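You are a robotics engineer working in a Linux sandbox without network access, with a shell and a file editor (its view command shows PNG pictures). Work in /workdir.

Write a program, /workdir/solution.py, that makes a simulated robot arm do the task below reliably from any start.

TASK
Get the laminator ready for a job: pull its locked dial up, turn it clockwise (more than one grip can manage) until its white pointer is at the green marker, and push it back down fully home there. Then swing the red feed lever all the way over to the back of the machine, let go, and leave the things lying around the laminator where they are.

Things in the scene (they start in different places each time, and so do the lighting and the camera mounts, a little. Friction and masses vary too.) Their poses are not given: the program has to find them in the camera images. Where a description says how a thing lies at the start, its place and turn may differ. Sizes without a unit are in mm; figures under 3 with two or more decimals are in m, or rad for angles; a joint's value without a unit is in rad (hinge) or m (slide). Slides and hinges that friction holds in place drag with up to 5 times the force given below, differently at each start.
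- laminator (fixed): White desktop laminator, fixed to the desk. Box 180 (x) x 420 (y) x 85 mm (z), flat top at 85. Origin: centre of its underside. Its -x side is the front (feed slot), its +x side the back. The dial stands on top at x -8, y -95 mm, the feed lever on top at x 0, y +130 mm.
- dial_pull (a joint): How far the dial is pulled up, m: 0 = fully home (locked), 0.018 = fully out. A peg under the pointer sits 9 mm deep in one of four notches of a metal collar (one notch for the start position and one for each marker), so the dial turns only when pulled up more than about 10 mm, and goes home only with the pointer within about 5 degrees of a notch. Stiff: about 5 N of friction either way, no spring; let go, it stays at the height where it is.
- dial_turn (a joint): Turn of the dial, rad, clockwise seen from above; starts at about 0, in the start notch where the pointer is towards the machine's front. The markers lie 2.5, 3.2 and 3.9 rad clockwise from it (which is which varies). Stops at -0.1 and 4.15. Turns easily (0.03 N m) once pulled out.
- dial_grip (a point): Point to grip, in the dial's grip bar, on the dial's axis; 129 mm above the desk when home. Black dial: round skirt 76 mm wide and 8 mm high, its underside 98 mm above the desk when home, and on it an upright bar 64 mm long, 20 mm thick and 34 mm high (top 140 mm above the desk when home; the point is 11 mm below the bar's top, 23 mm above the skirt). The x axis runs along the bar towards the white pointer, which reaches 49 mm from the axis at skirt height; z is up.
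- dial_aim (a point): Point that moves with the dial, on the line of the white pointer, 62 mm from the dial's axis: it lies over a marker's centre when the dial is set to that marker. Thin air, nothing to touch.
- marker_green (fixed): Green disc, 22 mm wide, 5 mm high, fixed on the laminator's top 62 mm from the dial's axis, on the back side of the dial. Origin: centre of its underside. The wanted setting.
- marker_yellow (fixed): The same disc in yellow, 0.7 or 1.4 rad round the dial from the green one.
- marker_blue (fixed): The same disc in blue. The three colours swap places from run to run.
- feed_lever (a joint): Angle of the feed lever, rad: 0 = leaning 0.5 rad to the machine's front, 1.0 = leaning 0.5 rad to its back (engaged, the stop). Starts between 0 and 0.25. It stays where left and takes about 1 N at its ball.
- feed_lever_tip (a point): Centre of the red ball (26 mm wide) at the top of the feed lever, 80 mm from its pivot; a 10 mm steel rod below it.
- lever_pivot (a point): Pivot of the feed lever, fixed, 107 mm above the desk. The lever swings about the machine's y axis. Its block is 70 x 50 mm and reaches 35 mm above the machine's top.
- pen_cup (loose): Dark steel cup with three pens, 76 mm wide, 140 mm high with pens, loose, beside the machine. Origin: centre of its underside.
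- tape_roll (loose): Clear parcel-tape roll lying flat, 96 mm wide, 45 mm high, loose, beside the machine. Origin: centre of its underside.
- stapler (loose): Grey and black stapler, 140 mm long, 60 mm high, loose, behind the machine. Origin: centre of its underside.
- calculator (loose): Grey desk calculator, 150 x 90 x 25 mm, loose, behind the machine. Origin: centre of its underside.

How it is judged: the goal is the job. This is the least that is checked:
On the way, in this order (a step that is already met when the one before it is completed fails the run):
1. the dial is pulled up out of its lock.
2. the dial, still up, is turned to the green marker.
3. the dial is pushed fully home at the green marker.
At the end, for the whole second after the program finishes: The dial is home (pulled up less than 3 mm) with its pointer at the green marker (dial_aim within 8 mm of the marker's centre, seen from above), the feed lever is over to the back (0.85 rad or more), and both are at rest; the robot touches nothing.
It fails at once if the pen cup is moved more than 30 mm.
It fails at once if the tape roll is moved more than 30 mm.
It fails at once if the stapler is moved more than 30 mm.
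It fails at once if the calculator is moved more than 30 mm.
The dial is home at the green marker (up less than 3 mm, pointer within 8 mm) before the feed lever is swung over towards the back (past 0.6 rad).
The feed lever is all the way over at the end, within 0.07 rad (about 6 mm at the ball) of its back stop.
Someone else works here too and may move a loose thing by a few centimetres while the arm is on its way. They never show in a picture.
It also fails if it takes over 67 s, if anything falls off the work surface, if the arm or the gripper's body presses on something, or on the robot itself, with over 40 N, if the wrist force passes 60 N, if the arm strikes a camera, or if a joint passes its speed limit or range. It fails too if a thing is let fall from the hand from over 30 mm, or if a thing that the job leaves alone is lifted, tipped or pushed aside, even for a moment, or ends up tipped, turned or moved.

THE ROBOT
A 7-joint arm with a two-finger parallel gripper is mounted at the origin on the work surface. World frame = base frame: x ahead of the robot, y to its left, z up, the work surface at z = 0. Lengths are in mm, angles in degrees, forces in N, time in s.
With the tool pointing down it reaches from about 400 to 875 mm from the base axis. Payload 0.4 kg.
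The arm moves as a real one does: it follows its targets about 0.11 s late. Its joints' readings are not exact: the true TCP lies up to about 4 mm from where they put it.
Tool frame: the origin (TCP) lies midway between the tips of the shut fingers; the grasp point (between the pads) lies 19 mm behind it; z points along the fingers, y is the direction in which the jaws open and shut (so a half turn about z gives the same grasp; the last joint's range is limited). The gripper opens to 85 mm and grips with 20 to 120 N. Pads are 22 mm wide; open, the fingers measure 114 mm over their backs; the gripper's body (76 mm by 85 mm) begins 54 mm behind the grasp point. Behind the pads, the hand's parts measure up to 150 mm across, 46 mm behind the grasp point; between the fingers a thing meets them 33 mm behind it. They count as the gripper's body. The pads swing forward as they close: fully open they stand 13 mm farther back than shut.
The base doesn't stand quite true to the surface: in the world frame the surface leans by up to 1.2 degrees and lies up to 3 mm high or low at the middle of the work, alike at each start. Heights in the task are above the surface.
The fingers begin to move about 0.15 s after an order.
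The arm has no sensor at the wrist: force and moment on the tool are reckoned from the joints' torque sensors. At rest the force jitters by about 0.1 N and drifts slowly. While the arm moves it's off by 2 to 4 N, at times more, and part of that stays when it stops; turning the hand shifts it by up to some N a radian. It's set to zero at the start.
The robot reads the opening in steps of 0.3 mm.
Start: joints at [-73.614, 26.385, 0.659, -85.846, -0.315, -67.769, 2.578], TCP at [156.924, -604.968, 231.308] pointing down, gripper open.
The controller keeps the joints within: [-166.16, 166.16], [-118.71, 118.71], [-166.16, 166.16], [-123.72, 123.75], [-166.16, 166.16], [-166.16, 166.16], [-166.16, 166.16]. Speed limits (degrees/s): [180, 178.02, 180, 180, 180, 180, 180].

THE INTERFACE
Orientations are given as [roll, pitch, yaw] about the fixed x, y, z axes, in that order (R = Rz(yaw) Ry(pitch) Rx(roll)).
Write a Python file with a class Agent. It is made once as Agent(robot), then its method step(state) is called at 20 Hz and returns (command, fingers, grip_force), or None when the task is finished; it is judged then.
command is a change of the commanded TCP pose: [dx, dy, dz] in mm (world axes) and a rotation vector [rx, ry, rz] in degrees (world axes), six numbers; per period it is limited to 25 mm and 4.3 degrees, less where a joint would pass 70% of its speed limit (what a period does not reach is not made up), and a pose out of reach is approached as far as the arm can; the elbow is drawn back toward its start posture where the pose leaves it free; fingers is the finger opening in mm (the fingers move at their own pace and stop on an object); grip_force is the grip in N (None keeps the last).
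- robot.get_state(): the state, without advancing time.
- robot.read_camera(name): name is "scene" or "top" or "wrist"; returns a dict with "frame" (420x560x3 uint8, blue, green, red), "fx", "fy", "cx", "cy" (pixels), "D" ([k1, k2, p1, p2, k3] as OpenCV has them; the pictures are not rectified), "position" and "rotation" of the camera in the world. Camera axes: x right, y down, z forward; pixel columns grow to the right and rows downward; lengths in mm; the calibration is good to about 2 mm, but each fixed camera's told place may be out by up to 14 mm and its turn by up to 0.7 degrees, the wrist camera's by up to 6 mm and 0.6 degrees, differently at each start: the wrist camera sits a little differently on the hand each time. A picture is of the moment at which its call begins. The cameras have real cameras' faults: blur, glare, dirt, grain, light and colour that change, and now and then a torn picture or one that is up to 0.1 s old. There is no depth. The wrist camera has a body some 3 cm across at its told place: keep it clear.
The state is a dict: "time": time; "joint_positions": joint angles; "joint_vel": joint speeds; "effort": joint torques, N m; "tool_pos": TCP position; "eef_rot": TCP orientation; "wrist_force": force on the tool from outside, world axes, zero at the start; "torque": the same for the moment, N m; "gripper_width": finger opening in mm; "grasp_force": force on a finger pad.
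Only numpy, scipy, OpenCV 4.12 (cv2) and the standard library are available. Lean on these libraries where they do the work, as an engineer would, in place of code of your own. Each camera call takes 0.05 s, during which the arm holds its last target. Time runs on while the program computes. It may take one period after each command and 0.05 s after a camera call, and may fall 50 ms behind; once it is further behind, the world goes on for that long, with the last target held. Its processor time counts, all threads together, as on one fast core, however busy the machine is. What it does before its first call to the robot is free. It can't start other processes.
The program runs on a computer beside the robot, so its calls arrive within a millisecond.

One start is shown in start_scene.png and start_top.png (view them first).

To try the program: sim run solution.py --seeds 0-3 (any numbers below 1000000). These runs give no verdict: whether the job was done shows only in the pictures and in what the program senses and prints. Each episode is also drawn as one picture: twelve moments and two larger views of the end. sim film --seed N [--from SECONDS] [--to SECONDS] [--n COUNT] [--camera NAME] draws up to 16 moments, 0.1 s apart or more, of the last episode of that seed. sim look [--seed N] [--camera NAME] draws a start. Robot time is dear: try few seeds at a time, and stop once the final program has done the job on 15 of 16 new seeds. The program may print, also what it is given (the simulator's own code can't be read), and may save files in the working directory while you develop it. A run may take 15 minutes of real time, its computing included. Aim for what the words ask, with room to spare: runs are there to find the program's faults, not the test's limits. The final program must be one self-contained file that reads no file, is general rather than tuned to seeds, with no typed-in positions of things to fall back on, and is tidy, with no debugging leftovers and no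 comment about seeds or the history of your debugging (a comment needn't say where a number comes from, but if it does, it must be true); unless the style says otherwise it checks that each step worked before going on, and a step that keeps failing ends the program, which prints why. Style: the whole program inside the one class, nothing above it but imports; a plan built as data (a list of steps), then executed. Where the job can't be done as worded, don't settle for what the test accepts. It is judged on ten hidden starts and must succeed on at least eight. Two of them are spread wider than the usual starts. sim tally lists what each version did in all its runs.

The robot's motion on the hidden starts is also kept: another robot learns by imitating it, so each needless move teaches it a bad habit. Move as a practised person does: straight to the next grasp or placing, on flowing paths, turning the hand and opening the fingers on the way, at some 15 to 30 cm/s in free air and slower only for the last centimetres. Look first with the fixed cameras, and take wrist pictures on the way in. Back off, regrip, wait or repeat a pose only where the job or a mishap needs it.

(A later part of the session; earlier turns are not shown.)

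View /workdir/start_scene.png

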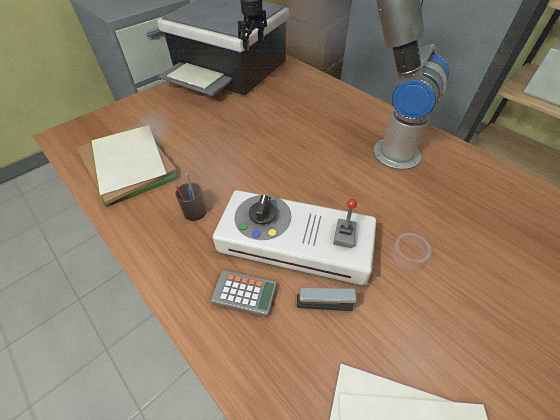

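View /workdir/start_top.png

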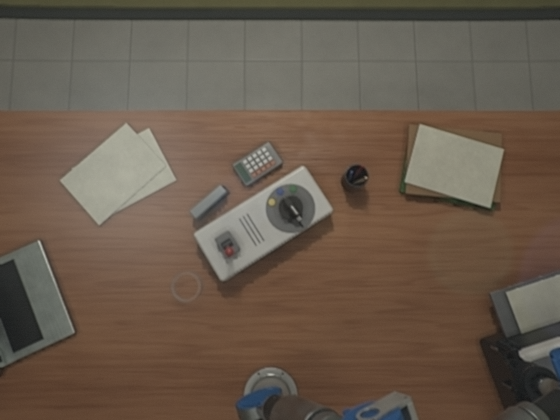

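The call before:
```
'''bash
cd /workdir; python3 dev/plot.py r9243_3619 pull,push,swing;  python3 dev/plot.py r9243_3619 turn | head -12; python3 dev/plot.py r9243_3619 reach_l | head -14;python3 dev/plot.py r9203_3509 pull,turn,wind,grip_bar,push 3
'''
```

```text
4.30 pull       [ -1.4  -0.4 117.4] [  0.0   0.0 118.3] y 5.5 5.5 F [-1.4 -0.6 10.1] M [1.3 5.6 4.9] w 18.7 g 75 q7 3
4.35 pull       [ -1.4  -0.4 117.4] [  0.0   0.0 119.5] y 5.5 5.5 F [-0.6 -1.7  2.6] M [-0.9  3.6  5.0] w 18.7 g 79 q7 3
4.40 pull       [ -1.5  -0.4 117.5] [  0.0   0.0 120.8] y 5.5 5.5 F [ 1.5 -1.8 -3.2] M [-0.8 -0.2  4.8] w 18.7 g 79 q7 2
4.45 pull       [ -1.5  -0.4 117.6] [  0.0   0.0 122.0] y 5.5 5.5 F [ 2.1 -2.7 -8.5] M [-1.9 -2.2  5.4] w 18.7 g 78 q7 2
4.50 pull       [ -1.5  -0.4 117.9] [  0.0   0.0 123.3] y 5.5 5.5 F [ 2.9 -1.9 -9.2] M [-1.7 -3.6  4.2] w 18.7 g 78 q7 2
4.55 pull       [ -1.5  -0.4 118.6] [  0.0   0.0 124.5] y 5.5 5.5 F [ 2.7 -1.5 -9.2] M [-1.8 -3.6  3.5] w 18.7 g 78 q7 2
4.60 pull       [ -1.5  -0.4 119.5] [  0.0   0.0 125.8] y 5.5 5.5 F [ 2.4 -1.0 -9.7] M [-1.9 -4.2  2.7] w 18.7 g 78 q7 2
4.65 pull       [ -1.5  -0.4 120.3] [  0.0   0.0 127.0] y 5.5 5.5 F [  1.5  -1.6 -10.5] M [-2.0 -5.3  3.5] w 18.7 g 78 q7 2
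4.70 pull       [ -1.4  -0.4 121.0] [  0.0   0.0 128.3] y 5.5 5.5 F [  1.3  -1.4 -10.8] M [-2.0 -5.8  3.2] w 18.7 g 78 q7 2
4.75 pull       [ -1.4  -0.4 121.7] [  0.0   0.0 129.5] y 5.5 5.5 F [  0.9  -1.6 -11.1] M [-2.2 -6.2  3.4] w 18.7 g 78 q7 2
4.80 pull       [ -1.4  -0.4 122.8] [  0.0   0.0 130.8] y 5.5 5.5 F [  1.7  -2.0 -11.6] M [-2.2 -6.8  4.0] w 18.7 g 78 q7 1
4.85 pull       [ -1.4  -0.4 124.4] [  0.0   0.0 132.0] y 5.5 5.5 F [  2.1  -1.0 -10.9] M [-2.2 -5.1  2.5] w 18.7 g 78 q7 1
4.90 pull       [ -1.4  -0.4 126.3] [  0.0   0.0 133.3] y 5.5 5.5 F [  1.6  -1.7 -10.8] M [-2.3 -4.1  3.5] w 18.7 g 78 q7 1
4.95 pull       [ -1.3  -0.4 128.3] [  0.0   0.0 134.5] y 5.5 5.5 F [  1.2  -2.1 -11.2] M [-2.2 -3.7  4.1] w 18.7 g 78 q7 1
5.00 pull       [ -1.3  -0.4 130.3] [  0.0   0.0 135.5] y 5.5 5.5 F [  0.2  -1.6 -10.6] M [-2.3 -1.9  3.5] w 18.7 g 78 q7 1
5.05 pull       [ -1.3  -0.4 132.1] [  0.0   0.0 136.2] y 5.5 5.5 F [ -0.4  -1.9 -10.2] M [-2.4 -0.6  3.8] w 18.7 g 78 q7 1
7.15 push       [  0.9   0.6 135.7] [  0.0   0.0 128.9] y -135.6 -137.6 F [  3.4   1.9 -12.4] M [-3.0 -0.2 -1.9] w 18.3 g 80 q7 129
7.20 push       [  0.9   0.6 135.7] [  0.0   0.0 127.6] y -136.5 -137.7 F [  2.7   1.3 -12.7] M [-3.7 -0.3 -1.3] w 18.3 g 80 q7 130
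7.25 push       [  1.0   0.6 135.7] [  0.0   0.0 126.4] y -137.1 -137.7 F [ 1.3  1.7 -8.8] M [-2.3  1.2 -1.2] w 18.3 g 80 q7 130
7.30 push       [  1.1   0.6 135.5] [  0.0   0.0 125.1] y -137.3 -137.7 F [-2.4  3.6  3.7] M [-0.1  8.7 -0.5] w 18.3 g 82 q7 131
7.35 push       [  1.2   0.6 134.9] [  0.0   0.0 123.9] y -137.5 -137.8 F [-6.3  3.9  5.5] M [ 0.4 15.8 -0.5] w 18.3 g 83 q7 131
7.40 push       [  1.3   0.6 133.9] [  0.0   0.0 122.6] y -137.6 -137.8 F [-7.8  4.3  5.6] M [ 0.4 19.3 -0.4] w 18.3 g 83 q7 131
7.45 push       [  1.3   0.6 132.6] [  0.0   0.0 121.4] y -137.6 -137.8 F [-7.9  4.9  5.9] M [ 1.2 18.7  0.1] w 18.3 g 83 q7 131
7.50 push       [  1.3   0.6 131.3] [  0.0   0.0 120.1] y -137.7 -137.8 F [-7.2  5.5  6.5] M [ 2.0 18.1  0.3] w 18.3 g 83 q7 131
7.55 push       [  1.2   0.6 130.1] [  0.0   0.0 118.9] y -137.7 -137.8 F [-7.1  4.9  6.2] M [ 1.7 18.6 -0.6] w 18.3 g 83 q7 132
7.60 push       [  1.2   0.6 128.9] [  0.0   0.0 117.6] y -137.7 -137.8 F [-7.9  4.7  6.2] M [ 1.6 18.8 -0.2] w 18.3 g 83 q7 132
7.65 push       [  1.2   0.6 127.7] [  0.0   0.0 116.4] y -137.7 -137.8 F [-7.7  5.0  6.1] M [ 1.7 18.9 -0.2] w 18.3 g 83 q7 132
7.70 push       [  1.2   0.6 126.5] [  0.0   0.0 115.1] y -137.7 -137.8 F [-8.0  5.3  6.3] M [ 1.9 19.0  0.3] w 18.3 g 83 q7 132
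7.75 push       [  1.2   0.6 125.2] [  0.0   0.0 113.9] y -137.7 -137.8 F [-7.4  4.8  6.5] M [ 2.0 18.8 -0.9] w 18.3 g 83 q7 132
7.80 push       [  1.2   0.6 123.8] [  0.0   0.0 112.6] y -137.7 -137.8 F [-7.4  6.0  6.6] M [ 2.3 18.5  0.6] w 18.3 g 83 q7 132
7.85 push       [  1.2   0.6 122.5] [  0.0   0.0 111.6] y -137.7 -137.8 F [-8.7  5.9  5.8] M [ 1.6 19.2  1.5] w 18.3 g 83 q7 132
7.90 push       [  1.2   0.7 121.2] [  0.0   0.0 110.9] y -137.7 -137.8 F [-9.1  5.7  5.9] M [ 1.7 19.2  1.7] w 18.3 g 83 q7 132
7.95 push       [  1.2   0.7 120.0] [  0.0   0.0 110.3] y -137.7 -137.8 F [-9.0  6.1  6.2] M [ 2.1 18.6  2.3] w 18.3 g 83 q7 133
8.00 push       [  1.1   0.7 118.9] [  0.0   0.0 109.8] y -137.7 -137.8 F [-9.5  5.3  5.7] M [ 1.7 19.0  1.8] w 18.3 g 83 q7 133
8.05 push       [  1.1   0.7 118.0] [  0.0   0.0 109.3] y -137.7 -137.8 F [-8.7  5.0  5.7] M [ 1.6 19.0  0.7] w 18.3 g 83 q7 133
8.10 push       [  1.2   0.7 117.4] [ -0.0   0.0 108.8] y -137.7 -137.8 F [-10.6   5.9  14.0] M [ 4.3 20.6  1.5] w 18.3 g 83 q7 133
8.15 push       [  1.3   0.6 117.2] [ -0.0   0.0 110.0] y -137.7 -137.8 F [-14.1   7.9  24.6] M [ 7.2 28.2  1.1] w 18.3 g 85 q7 133
11.30 swing      [-15.2 223.6 171.8] [-14.2 223.6 172.1] y 5.5 5.5 F [-3.3  0.7 15.0] M [-2.4  3.6  1.4] w 24.2 g 24 q7 24
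11.35 swing      [-15.3 223.6 171.9] [-12.3 223.6 172.7] y 5.5 5.5 F [-0.9 -0.1  8.0] M [-1.2 -1.0  2.2] w 24.2 g 23 q7 24
11.40 swing      [-15.2 223.6 172.1] [ -9.4 223.6 173.4] y 5.5 5.5 F [-1.0  0.6  0.3] M [-0.4 -1.0  2.1] w 24.2 g 23 q7 23
11.45 swing      [-15.2 223.6 172.1] [ -5.5 223.6 174.2] y 5.5 5.5 F [-2.0  1.8 -2.8] M [1.8 0.6 2.3] w 24.2 g 22 q7 23
11.50 swing      [-15.0 223.6 172.2] [ -0.5 223.6 174.9] y 5.5 5.5 F [-6.5  1.7 -1.4] M [1.5 6.8 2.4] w 24.2 g 23 q7 23
11.55 swing      [-12.7 223.6 172.9] [  5.0 223.6 175.3] y 5.6 5.5 F [-6.8  0.2  0.7] M [0.3 7.8 3.7] w 24.2 g 23 q7 23
11.60 swing      [ -8.2 223.6 174.0] [ 10.6 223.6 175.4] y 5.6 5.5 F [-6.8  1.3  0.0] M [0.2 8.3 2.1] w 24.2 g 23 q7 23
11.65 swing      [ -2.9 223.6 175.0] [ 16.2 223.6 175.0] y 5.6 5.5 F [-7.4 -0.8  0.2] M [0.0 9.0 5.2] w 24.2 g 23 q7 23
11.70 swing      [  2.9 223.6 175.6] [ 21.8 223.6 174.3] y 5.5 5.5 F [-7.1 -1.0  3.8] M [-0.7 11.7  4.6] w 24.2 g 23 q7 22
11.75 swing      [  8.8 223.6 175.9] [ 27.3 223.6 173.2] y 5.5 5.5 F [-6.3 -1.0  3.3] M [-0.9  9.2  4.5] w 24.2 g 23 q7 22
11.80 swing      [ 14.7 223.6 175.7] [ 32.3 223.6 171.8] y 5.4 5.5 F [-6.0 -1.4  4.5] M [-1.6  9.8  4.6] w 24.2 g 23 q7 22
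11.85 swing      [ 20.4 223.6 175.1] [ 36.1 223.6 170.5] y 5.4 5.5 F [-4.1 -1.2  5.4] M [-2.2 10.1  3.8] w 24.2 g 23 q7 22
11.90 swing      [ 26.0 223.6 174.1] [ 38.8 223.6 169.4] y 5.4 5.5 F [-4.6 -1.0  4.5] M [-1.0  8.1  4.3] w 24.2 g 23 q7 22
11.95 swing      [ 31.3 223.6 172.9] [ 40.8 223.6 168.5] y 5.4 5.5 F [-3.6 -0.7  5.2] M [-0.6  7.2  3.7] w 24.2 g 23 q7 22
12.00 swing      [ 35.6 223.6 171.5] [ 42.4 223.6 167.9] y 5.4 5.5 F [-3.9 -0.8  5.4] M [-0.3  5.6  3.9] w 24.2 g 23 q7 21
12.05 swing      [ 38.8 223.5 170.3] [ 43.5 223.6 167.3] y 5.4 5.5 F [-3.1 -1.2  4.6] M [0.4 3.9 4.9] w 24.2 g 23 q7 21
12.10 swing      [ 41.2 223.5 169.4] [ 44.4 223.6 166.9] y 5.4 5.5 F [-3.9 -0.4  4.2] M [1.1 3.6 4.2] w 24.2 g 23 q7 21
12.15 swing      [ 42.9 223.5 168.7] [ 45.3 223.6 166.4] y 5.5 5.5 F [-4.7  0.2  5.2] M [1.4 6.3 3.8] w 24.2 g 23 q7 21
12.20 swing      [ 44.1 223.5 168.1] [ 46.1 223.6 166.0] y 5.5 5.5 F [-4.5  1.2  5.4] M [2.1 7.1 2.9] w 24.2 g 23 q7 21
12.25 swing      [ 45.0 223.5 167.7] [ 47.0 223.6 165.5] y 5.5 5.5 F [-4.4  1.6  5.5] M [1.5 6.5 1.7] w 24.2 g 23 q7 21
12.30 swing      [ 45.7 223.5 167.3] [ 47.9 223.6 165.0] y 5.5 5.5 F [-4.2  1.1  5.9] M [1.5 7.5 2.7] w 24.2 g 23 q7 21
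12.35 swing      [ 46.5 223.5 167.0] [ 48.8 223.6 164.5] y 5.5 5.5 F [-4.3  1.8  5.5] M [1.7 7.1 1.9] w 24.2 g 23 q7 21
12.40 swing      [ 47.3 223.5 166.6] [ 49.6 223.6 164.0] y 5.5 5.5 F [-4.5  2.3  6.1] M [1.7 7.7 1.1] w 24.2 g 23 q7 21
12.45 swing      [ 48.1 223.5 166.1] [ 50.5 223.6 163.5] y 5.5 5.5 F [-5.2  2.3  5.3] M [1.9 6.3 1.4] w 24.2 g 23 q7 21
12.50 swing      [ 49.0 223.5 165.6] [ 51.3 223.6 162.9] y 5.5 5.5 F [-4.1  2.2  5.9] M [2.0 6.8 1.4] w 24.2 g 23 q7 21
12.55 swing      [ 49.7 223.5 165.2] [ 52.2 223.6 162.4] y 5.5 5.5 F [-6.8  1.9 10.0] M [ 2.1 11.2  2.3] w 24.2 g 24 q7 21
5.10 turn       [ -1.2  -0.4 133.8] [  0.0   0.0 135.4] y 5.5 4.6 F [-0.2 -2.7 -9.8] M [-2.4  1.1  5.2] w 18.7 g 78 q7 1
5.15 turn       [ -1.2  -0.4 135.1] [  0.0   0.0 135.1] y 5.4 2.9 F [-0.7 -1.9 -9.7] M [-2.5  2.1  4.0] w 18.7 g 78 q7 1
5.20 turn       [ -1.2  -0.4 135.6] [  0.0   0.0 134.8] y 5.2 0.3 F [ -0.1  -2.6 -14.6] M [-3.4 -0.8  4.2] w 18.7 g 77 q7 1
5.25 turn       [ -1.3  -0.4 135.7] [  0.0   0.0 134.6] y 4.2 -3.1 F [  0.5  -2.7 -21.5] M [-3.9 -5.1  3.9] w 18.7 g 77 q7 2
5.30 turn       [ -1.4  -0.3 135.8] [  0.0   0.0 134.2] y 2.5 -7.3 F [  3.9  -3.3 -28.3] M [-4.8 -8.7  3.9] w 18.3 g 77 q7 3
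5.35 turn       [ -1.5  -0.3 135.9] [  0.0   0.0 133.7] y -0.1 -11.4 F [  6.9  -3.6 -34.3] M [ -5.2 -14.3   2.8] w 18.3 g 78 q7 5
5.40 turn       [ -1.5  -0.2 135.9] [  0.0   0.0 133.1] y -3.3 -15.6 F [  7.0  -3.5 -33.3] M [ -5.0 -14.0   2.7] w 18.3 g 78 q7 8
5.45 turn       [ -1.5  -0.1 135.9] [  0.0   0.0 132.6] y -7.1 -19.7 F [  5.0  -3.6 -30.1] M [ -4.6 -11.6   4.0] w 18.3 g 78 q7 12
5.50 turn       [ -1.4  -0.1 135.8] [  0.0   0.0 132.1] y -11.1 -23.9 F [  3.9  -1.9 -25.8] M [-4.0 -7.4  1.4] w 18.3 g 78 q7 15
5.55 turn       [ -1.3  -0.0 135.8] [  0.0   0.0 131.7] y -15.1 -28.0 F [  2.5  -3.6 -22.5] M [-3.7 -4.2  3.7] w 18.3 g 79 q7 19
5.60 turn       [ -1.3   0.1 135.8] [  0.0   0.0 131.3] y -19.3 -32.2 F [  0.5  -2.0 -19.8] M [-3.4 -1.5  2.2] w 18.3 g 79 q7 22
5.65 turn       [ -1.2   0.1 135.7] [  0.0   0.0 131.1] y -23.4 -36.3 F [ -0.8  -0.7 -19.2] M [-4.0 -1.0  0.4] w 18.3 g 80 q7 26
8.20 reach_leve [  1.4   0.6 117.0] [ -0.0   0.0 110.0] y -137.7 -137.8 F [-17.6   9.5  35.5] M [10.2 35.2  1.3] w 18.7 g 86 q7 133
8.25 reach_leve [  1.4   0.6 117.0] [ -0.0   0.0 110.0] y -137.7 -137.8 F [-17.7  10.2  38.9] M [11.2 36.1  1.0] w 18.7 g 87 q7 133
8.30 reach_leve [  1.5   0.7 117.1] [ -0.0   0.0 110.0] y -137.7 -137.8 F [-17.5   9.8  32.2] M [ 8.4 37.3  1.2] w 18.3 g 85 q7 133
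8.35 reach_leve [  1.5   0.7 117.0] [ -0.0   0.0 110.0] y -137.7 -137.8 F [-18.0  10.0  33.8] M [ 9.6 38.1  0.9] w 18.3 g 86 q7 133
8.40 reach_leve [  4.2   0.6 115.9] [ -0.0   0.0 111.5] y -137.7 -137.8 F [ 0.6  4.4 -1.7] M [ 1.0 -1.6 -0.3] w 24.6 g 0 q7 134
8.45 reach_leve [  5.1   0.8 115.2] [ -0.0   0.0 114.5] y -137.7 -137.8 F [ 1.3  4.7 -1.3] M [ 0.8 -0.6 -1.3] w 31.8 g 0 q7 134
8.50 reach_leve [  4.7   0.9 114.4] [ -0.0   0.0 119.0] y -137.7 -137.8 F [ 0.9  4.5 -1.0] M [ 1.1 -1.0 -1.0] w 39.1 g 0 q7 134
8.55 reach_leve [  3.5   0.7 113.9] [ -0.0   0.0 125.0] y -137.7 -137.8 F [ 1.4  4.3 -1.5] M [ 1.0 -1.1 -1.5] w 46.7 g 0 q7 134
8.60 reach_leve [  2.0   0.5 114.9] [ -0.0   0.0 132.5] y -137.7 -137.8 F [ 0.5  5.1 -2.0] M [ 0.5 -0.6  0.1] w 54.0 g 0 q7 134
8.65 reach_leve [  0.4   0.3 117.9] [ -0.0   0.0 141.0] y -137.7 -137.8 F [ 0.5  3.0 -2.0] M [ 0.4 -0.6 -2.0] w 56.1 g 0 q7 134
8.70 reach_leve [ -1.5   0.1 122.6] [ -0.3   2.0 149.5] y -137.8 -136.9 F [-0.0  4.1 -2.6] M [ 0.2 -0.1 -0.6] w 56.1 g 0 q7 134
8.75 reach_leve [ -2.6  -0.1 129.6] [ -0.8   5.9 158.0] y -137.8 -135.2 F [-1.4  3.1 -0.5] M [ 1.8 -1.9 -0.6] w 56.1 g 0 q7 135
8.80 reach_leve [ -2.4   0.0 138.4] [ -1.6  11.9 166.5] y -137.5 -132.6 F [-0.8  4.7 -2.2] M [-0.3 -0.0  1.1] w 56.1 g 0 q7 135
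8.85 reach_leve [ -1.9   1.4 147.9] [ -2.6  19.3 174.9] y -136.6 -129.2 F [-0.4  4.3 -1.4] M [-0.2 -0.5  1.0] w 56.1 g 0 q7 134
4.00 pull       [ -1.5  -1.8 117.7] [  0.0   0.0 118.3] y 6.7 6.7 F [-1.4 -0.5 13.6] M [2.9 4.9 0.8] w 18.3 g 70 q7 -5
4.15 pull       [ -1.6  -1.7 117.9] [  0.0   0.0 122.0] y 6.7 6.7 F [ 2.4 -5.1 -7.5] M [-8.4 -4.3  0.2] w 18.3 g 78 q7 -5
4.30 pull       [ -1.7  -1.7 119.3] [  0.0   0.0 125.8] y 6.6 6.7 F [  4.9  -6.0 -11.1] M [-9.4 -9.2  0.2] w 18.3 g 78 q7 -5
4.45 pull       [ -1.7  -1.7 121.2] [  0.0   0.0 129.5] y 6.6 6.7 F [  6.5  -6.9 -11.8] M [-10.3 -10.8  -0.5] w 18.3 g 78 q7 -6
4.60 pull       [ -1.7  -1.7 123.1] [  0.0   0.0 133.3] y 6.6 6.7 F [  6.5  -6.6 -11.7] M [-10.9 -12.8  -0.2] w 18.3 g 78 q7 -6
4.75 pull       [ -1.6  -1.7 126.1] [  0.0   0.0 137.0] y 6.6 6.7 F [  6.7  -6.5 -12.9] M [-12.0 -13.8  -0.2] w 18.3 g 78 q7 -6
4.90 pull       [ -1.6  -1.7 129.9] [  0.0   0.0 140.7] y 6.6 6.7 F [  7.6  -7.0 -13.7] M [-12.5 -13.6  -0.9] w 18.3 g 78 q7 -7
5.05 pull       [ -1.6  -1.7 133.5] [  0.0   0.0 142.7] y 6.6 6.7 F [  5.8  -6.5 -11.7] M [-10.7 -13.4   0.6] w 18.3 g 78 q7 -7
5.20 turn       [ -1.5  -1.7 135.5] [  0.0   0.0 137.5] y 6.4 1.5 F [  7.4  -6.9 -13.1] M [-11.9 -13.1  -0.7] w 18.3 g 78 q7 -7
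5.35 turn       [ -1.5  -1.7 135.8] [  0.0   0.0 135.5] y 1.2 -10.2 F [ 4.7 -7.3 -9.7] M [-11.0  -9.6   0.8] w 18.3 g 79 q7 -2
5.50 turn       [ -1.4  -1.6 135.7] [  0.0   0.0 135.3] y -9.9 -22.7 F [ 0.8 -4.4 -1.2] M [-8.2 -2.3  1.1] w 18.3 g 80 q7 8
5.65 turn       [ -1.3  -1.4 135.7] [  0.0   0.0 135.3] y -22.2 -35.2 F [-0.3 -2.8  0.9] M [-7.7  0.9  1.3] w 18.3 g 80 q7 19
5.80 turn       [ -1.2  -1.3 135.7] [  0.0   0.0 135.3] y -34.6 -47.6 F [-1.1 -3.9  2.1] M [-5.9  1.5  1.6] w 18.3 g 80 q7 30
5.95 turn       [ -1.0  -1.2 135.7] [  0.0   0.0 135.3] y -47.1 -60.1 F [ 1.3 -3.7  1.5] M [-6.0  2.6 -0.4] w 18.3 g 80 q7 41
6.10 turn       [ -0.9  -1.1 135.7] [  0.0   0.0 135.3] y -59.5 -72.0 F [ 0.1 -2.4  1.1] M [-6.3  1.5  1.8] w 18.3 g 80 q7 53
6.25 turn       [ -0.7  -1.0 135.7] [  0.0   0.0 135.3] y -71.1 -79.9 F [ 0.6 -1.2  2.1] M [-5.8  0.7  2.9] w 18.3 g 80 q7 63
6.40 turn       [ -0.6  -1.0 135.7] [  0.0   0.0 135.3] y -79.1 -83.8 F [ 0.3 -3.0  0.5] M [-5.9  2.2  1.5] w 18.3 g 80 q7 71
6.55 wind_back  [ -0.5  -1.0 135.7] [  0.0   0.0 135.3] y -83.2 -84.9 F [ 0.6 -2.6  0.9] M [-5.8  1.7  1.8] w 18.3 g 80 q7 75
6.70 wind_back  [ -0.5  -1.0 135.7] [  0.0   0.0 135.3] y -84.7 -85.0 F [ 1.4 -1.8  0.6] M [-6.4 -0.9  2.9] w 18.3 g 80 q7 76
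6.85 wind_back  [  0.0   1.4 135.1] [ -0.5  -0.9 135.7] y -84.7 -79.9 F [-0.4 -0.2 -0.1] M [-0.7  1.0  0.8] w 39.1 g 0 q7 76
7.00 wind_back  [  0.7   0.2 133.8] [ -0.5  -1.0 135.7] y -79.4 -68.1 F [-1.0 -0.7  1.3] M [-0.2 -0.5  0.6] w 61.2 g 0 q7 72
7.15 wind_back  [  0.4   0.0 133.5] [ -0.5  -1.0 135.7] y -68.5 -55.7 F [ 0.8 -1.1  1.9] M [ 0.3 -0.2 -0.3] w 81.7 g 0 q7 62
7.30 wind_back  [  0.5  -0.0 133.6] [ -0.5  -1.0 135.7] y -56.1 -43.2 F [ 0.5 -0.3  1.9] M [-0.2  0.0  0.3] w 85.1 g 0 q7 51
7.45 wind_back  [  0.5  -0.1 133.6] [ -0.5  -1.0 135.7] y -43.7 -30.8 F [ 1.1 -1.1  0.4] M [-1.1  1.0 -1.0] w 85.1 g 0 q7 40
7.60 wind_back  [  0.4  -0.1 133.6] [ -0.5  -1.0 135.7] y -31.2 -18.3 F [-0.4 -0.5  1.2] M [-0.4 -0.2  0.7] w 85.1 g 0 q7 28
7.75 wind_back  [  0.4  -0.0 133.6] [ -0.5  -1.0 135.7] y -18.8 -5.8 F [0.5 0.8 2.1] M [-0.2  0.0 -0.1] w 85.1 g 0 q7 17
7.90 wind_back  [  0.4  -0.0 133.6] [ -0.5  -1.0 135.7] y -6.3 6.6 F [ 0.4 -0.6  2.4] M [ 0.5  0.2 -0.3] w 85.1 g 0 q7 5
8.05 wind_back  [  0.4  -0.0 133.6] [ -0.5  -1.0 135.7] y 6.1 19.1 F [ 1.5 -0.1  0.1] M [-1.7 -0.0 -1.3] w 85.1 g 0 q7 -7
8.20 wind_back  [  0.4  -0.0 133.6] [ -0.5  -1.0 135.7] y 18.6 31.6 F [1.9 0.6 0.1] M [-1.9 -0.2 -2.1] w 85.1 g 0 q7 -18
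8.35 wind_back  [  0.4  -0.0 133.6] [ -0.5  -1.0 135.7] y 31.1 44.0 F [-0.8  0.5  2.2] M [-0.2 -0.1 -0.2] w 85.1 g 0 q7 -30
8.50 wind_back  [  0.4   0.0 133.7] [ -0.5  -1.0 135.7] y 43.5 56.5 F [1.4 0.9 2.6] M [-0.5  1.3 -2.2] w 85.1 g 0 q7 -42
8.65 wind_back  [  0.5   0.0 133.7] [ -0.5  -1.0 135.7] y 56.0 68.9 F [0.2 0.0 2.1] M [-0.2  0.6 -0.9] w 85.1 g 0 q7 -54
8.80 wind_back  [  0.5   0.0 133.7] [ -0.5  -1.0 135.7] y 68.4 81.0 F [ 0.5  0.3 -0.3] M [-0.8 -2.1 -1.4] w 85.1 g 0 q7 -66
8.95 wind_back  [  0.6   0.1 133.7] [ -0.5  -1.0 135.7] y 80.2 89.3 F [ 1.7  1.3 -0.1] M [-0.9 -1.1 -2.3] w 79.6 g 0 q7 -77
9.10 wind_back  [  0.7   0.0 133.8] [ -0.5  -1.0 135.7] y 88.6 93.5 F [ 1.6 -0.1  1.2] M [-0.5  0.4 -0.7] w 58.5 g 0 q7 -85
9.25 grip_bar   [  0.6  -0.0 133.8] [ -0.5  -1.0 135.7] y 93.1 94.8 F [-1.2 -0.7  1.4] M [-0.4  0.4 -0.7] w 46.0 g 0 q7 -90
9.40 grip_bar   [ -0.8  -1.0 133.5] [ -0.5  -1.0 135.7] y 94.7 95.0 F [-2.1 -0.7  0.7] M [-0.5 -0.4 -1.2] w 32.9 g 0 q7 -92
9.55 turn       [ -0.8  -1.3 134.2] [ -0.5  -1.0 135.7] y 95.0 92.4 F [ 4.1 -1.8 -7.3] M [ -2.5 -10.8  -0.8] w 18.3 g 79 q7 -92
9.70 turn       [ -0.9  -1.2 134.5] [ -0.5  -1.0 135.3] y 92.1 82.3 F [  7.9  -4.7 -24.5] M [ -6.1 -19.8  -0.2] w 18.3 g 78 q7 -90
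9.85 turn       [ -0.9  -1.2 134.6] [ -0.4  -1.0 133.7] y 82.5 69.8 F [ 13.7  -6.1 -33.5] M [ -6.9 -26.7   0.4] w 18.3 g 79 q7 -82
10.00 turn       [ -0.7  -1.2 134.5] [ -0.4  -1.0 132.2] y 70.4 57.3 F [  8.6  -2.2 -20.0] M [ -6.1 -16.4  -2.2] w 18.3 g 80 q7 -71
10.15 turn       [ -0.5  -1.3 134.4] [ -0.4  -1.0 131.7] y 57.9 44.9 F [  5.3  -4.8 -14.9] M [ -3.9 -12.9   1.2] w 18.3 g 81 q7 -59
10.30 turn       [ -0.3  -1.4 134.4] [ -0.4  -1.0 131.5] y 45.5 32.4 F [  4.8  -3.2 -13.5] M [ -5.0 -10.8  -0.2] w 18.3 g 82 q7 -48
10.45 turn       [ -0.2  -1.5 134.4] [ -0.4  -1.0 131.5] y 33.0 20.0 F [  3.7  -3.1 -10.6] M [-4.4 -6.8 -0.5] w 18.3 g 82 q7 -37
10.60 turn       [ -0.1  -1.6 134.4] [ -0.4  -1.0 131.5] y 20.8 10.6 F [  3.8  -4.1 -10.5] M [-4.6 -7.3  0.3] w 18.3 g 82 q7 -26
10.75 turn       [ -0.0  -1.7 134.4] [ -0.4  -1.0 131.5] y 11.4 5.5 F [  2.9  -3.7 -10.4] M [-5.2 -7.5  1.0] w 18.3 g 82 q7 -17
10.90 turn       [ -0.0  -1.8 134.4] [ -0.4  -1.0 131.5] y 6.1 3.6 F [ 5.0 -3.4 -8.9] M [-4.5 -6.0 -1.2] w 18.3 g 82 q7 -12
11.05 push       [ -0.0  -1.8 134.3] [ -0.4  -1.0 127.7] y 4.0 3.3 F [ 3.5 -2.0 -6.1] M [-5.7 -5.9 -0.7] w 18.3 g 83 q7 -10
11.20 push       [  0.2  -1.9 133.7] [ -0.4  -1.0 124.0] y 3.5 3.3 F [-3.4 -0.7 10.6] M [-1.3  5.6  0.6] w 18.3 g 85 q7 -10
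11.35 push       [  0.3  -1.9 131.1] [ -0.4  -1.0 120.2] y 3.4 3.3 F [-7.0  1.5 10.6] M [ 3.3 14.7  0.4] w 18.3 g 85 q7 -10
11.50 push       [  0.3  -1.9 127.4] [ -0.4  -1.0 116.5] y 3.4 3.3 F [-7.4 -1.0 12.2] M [ 0.0 15.8  0.1] w 18.3 g 85 q7 -10
11.65 push       [  0.2  -1.8 123.6] [ -0.4  -1.0 112.8] y 3.3 3.3 F [-7.0 -1.5 11.7] M [-1.4 15.8 -0.2] w 18.3 g 85 q7 -10
11.80 push       [  0.2  -1.8 119.9] [ -0.4  -1.0 110.7] y 3.3 3.3 F [-7.6 -2.4 10.8] M [-1.9 15.1  0.6] w 18.3 g 85 q7 -10
11.95 push       [  0.2  -1.8 117.5] [ -0.4  -1.0 109.2] y 3.3 3.3 F [-7.5 -1.2 10.1] M [-3.0 14.9  0.3] w 18.3 g 85 q7 -10
12.10 push       [  0.2  -1.8 116.1] [ -0.4  -1.0 107.7] y 3.3 3.3 F [-7.7 -0.7 12.5] M [-2.3 15.4  0.1] w 18.3 g 85 q7 -10
```

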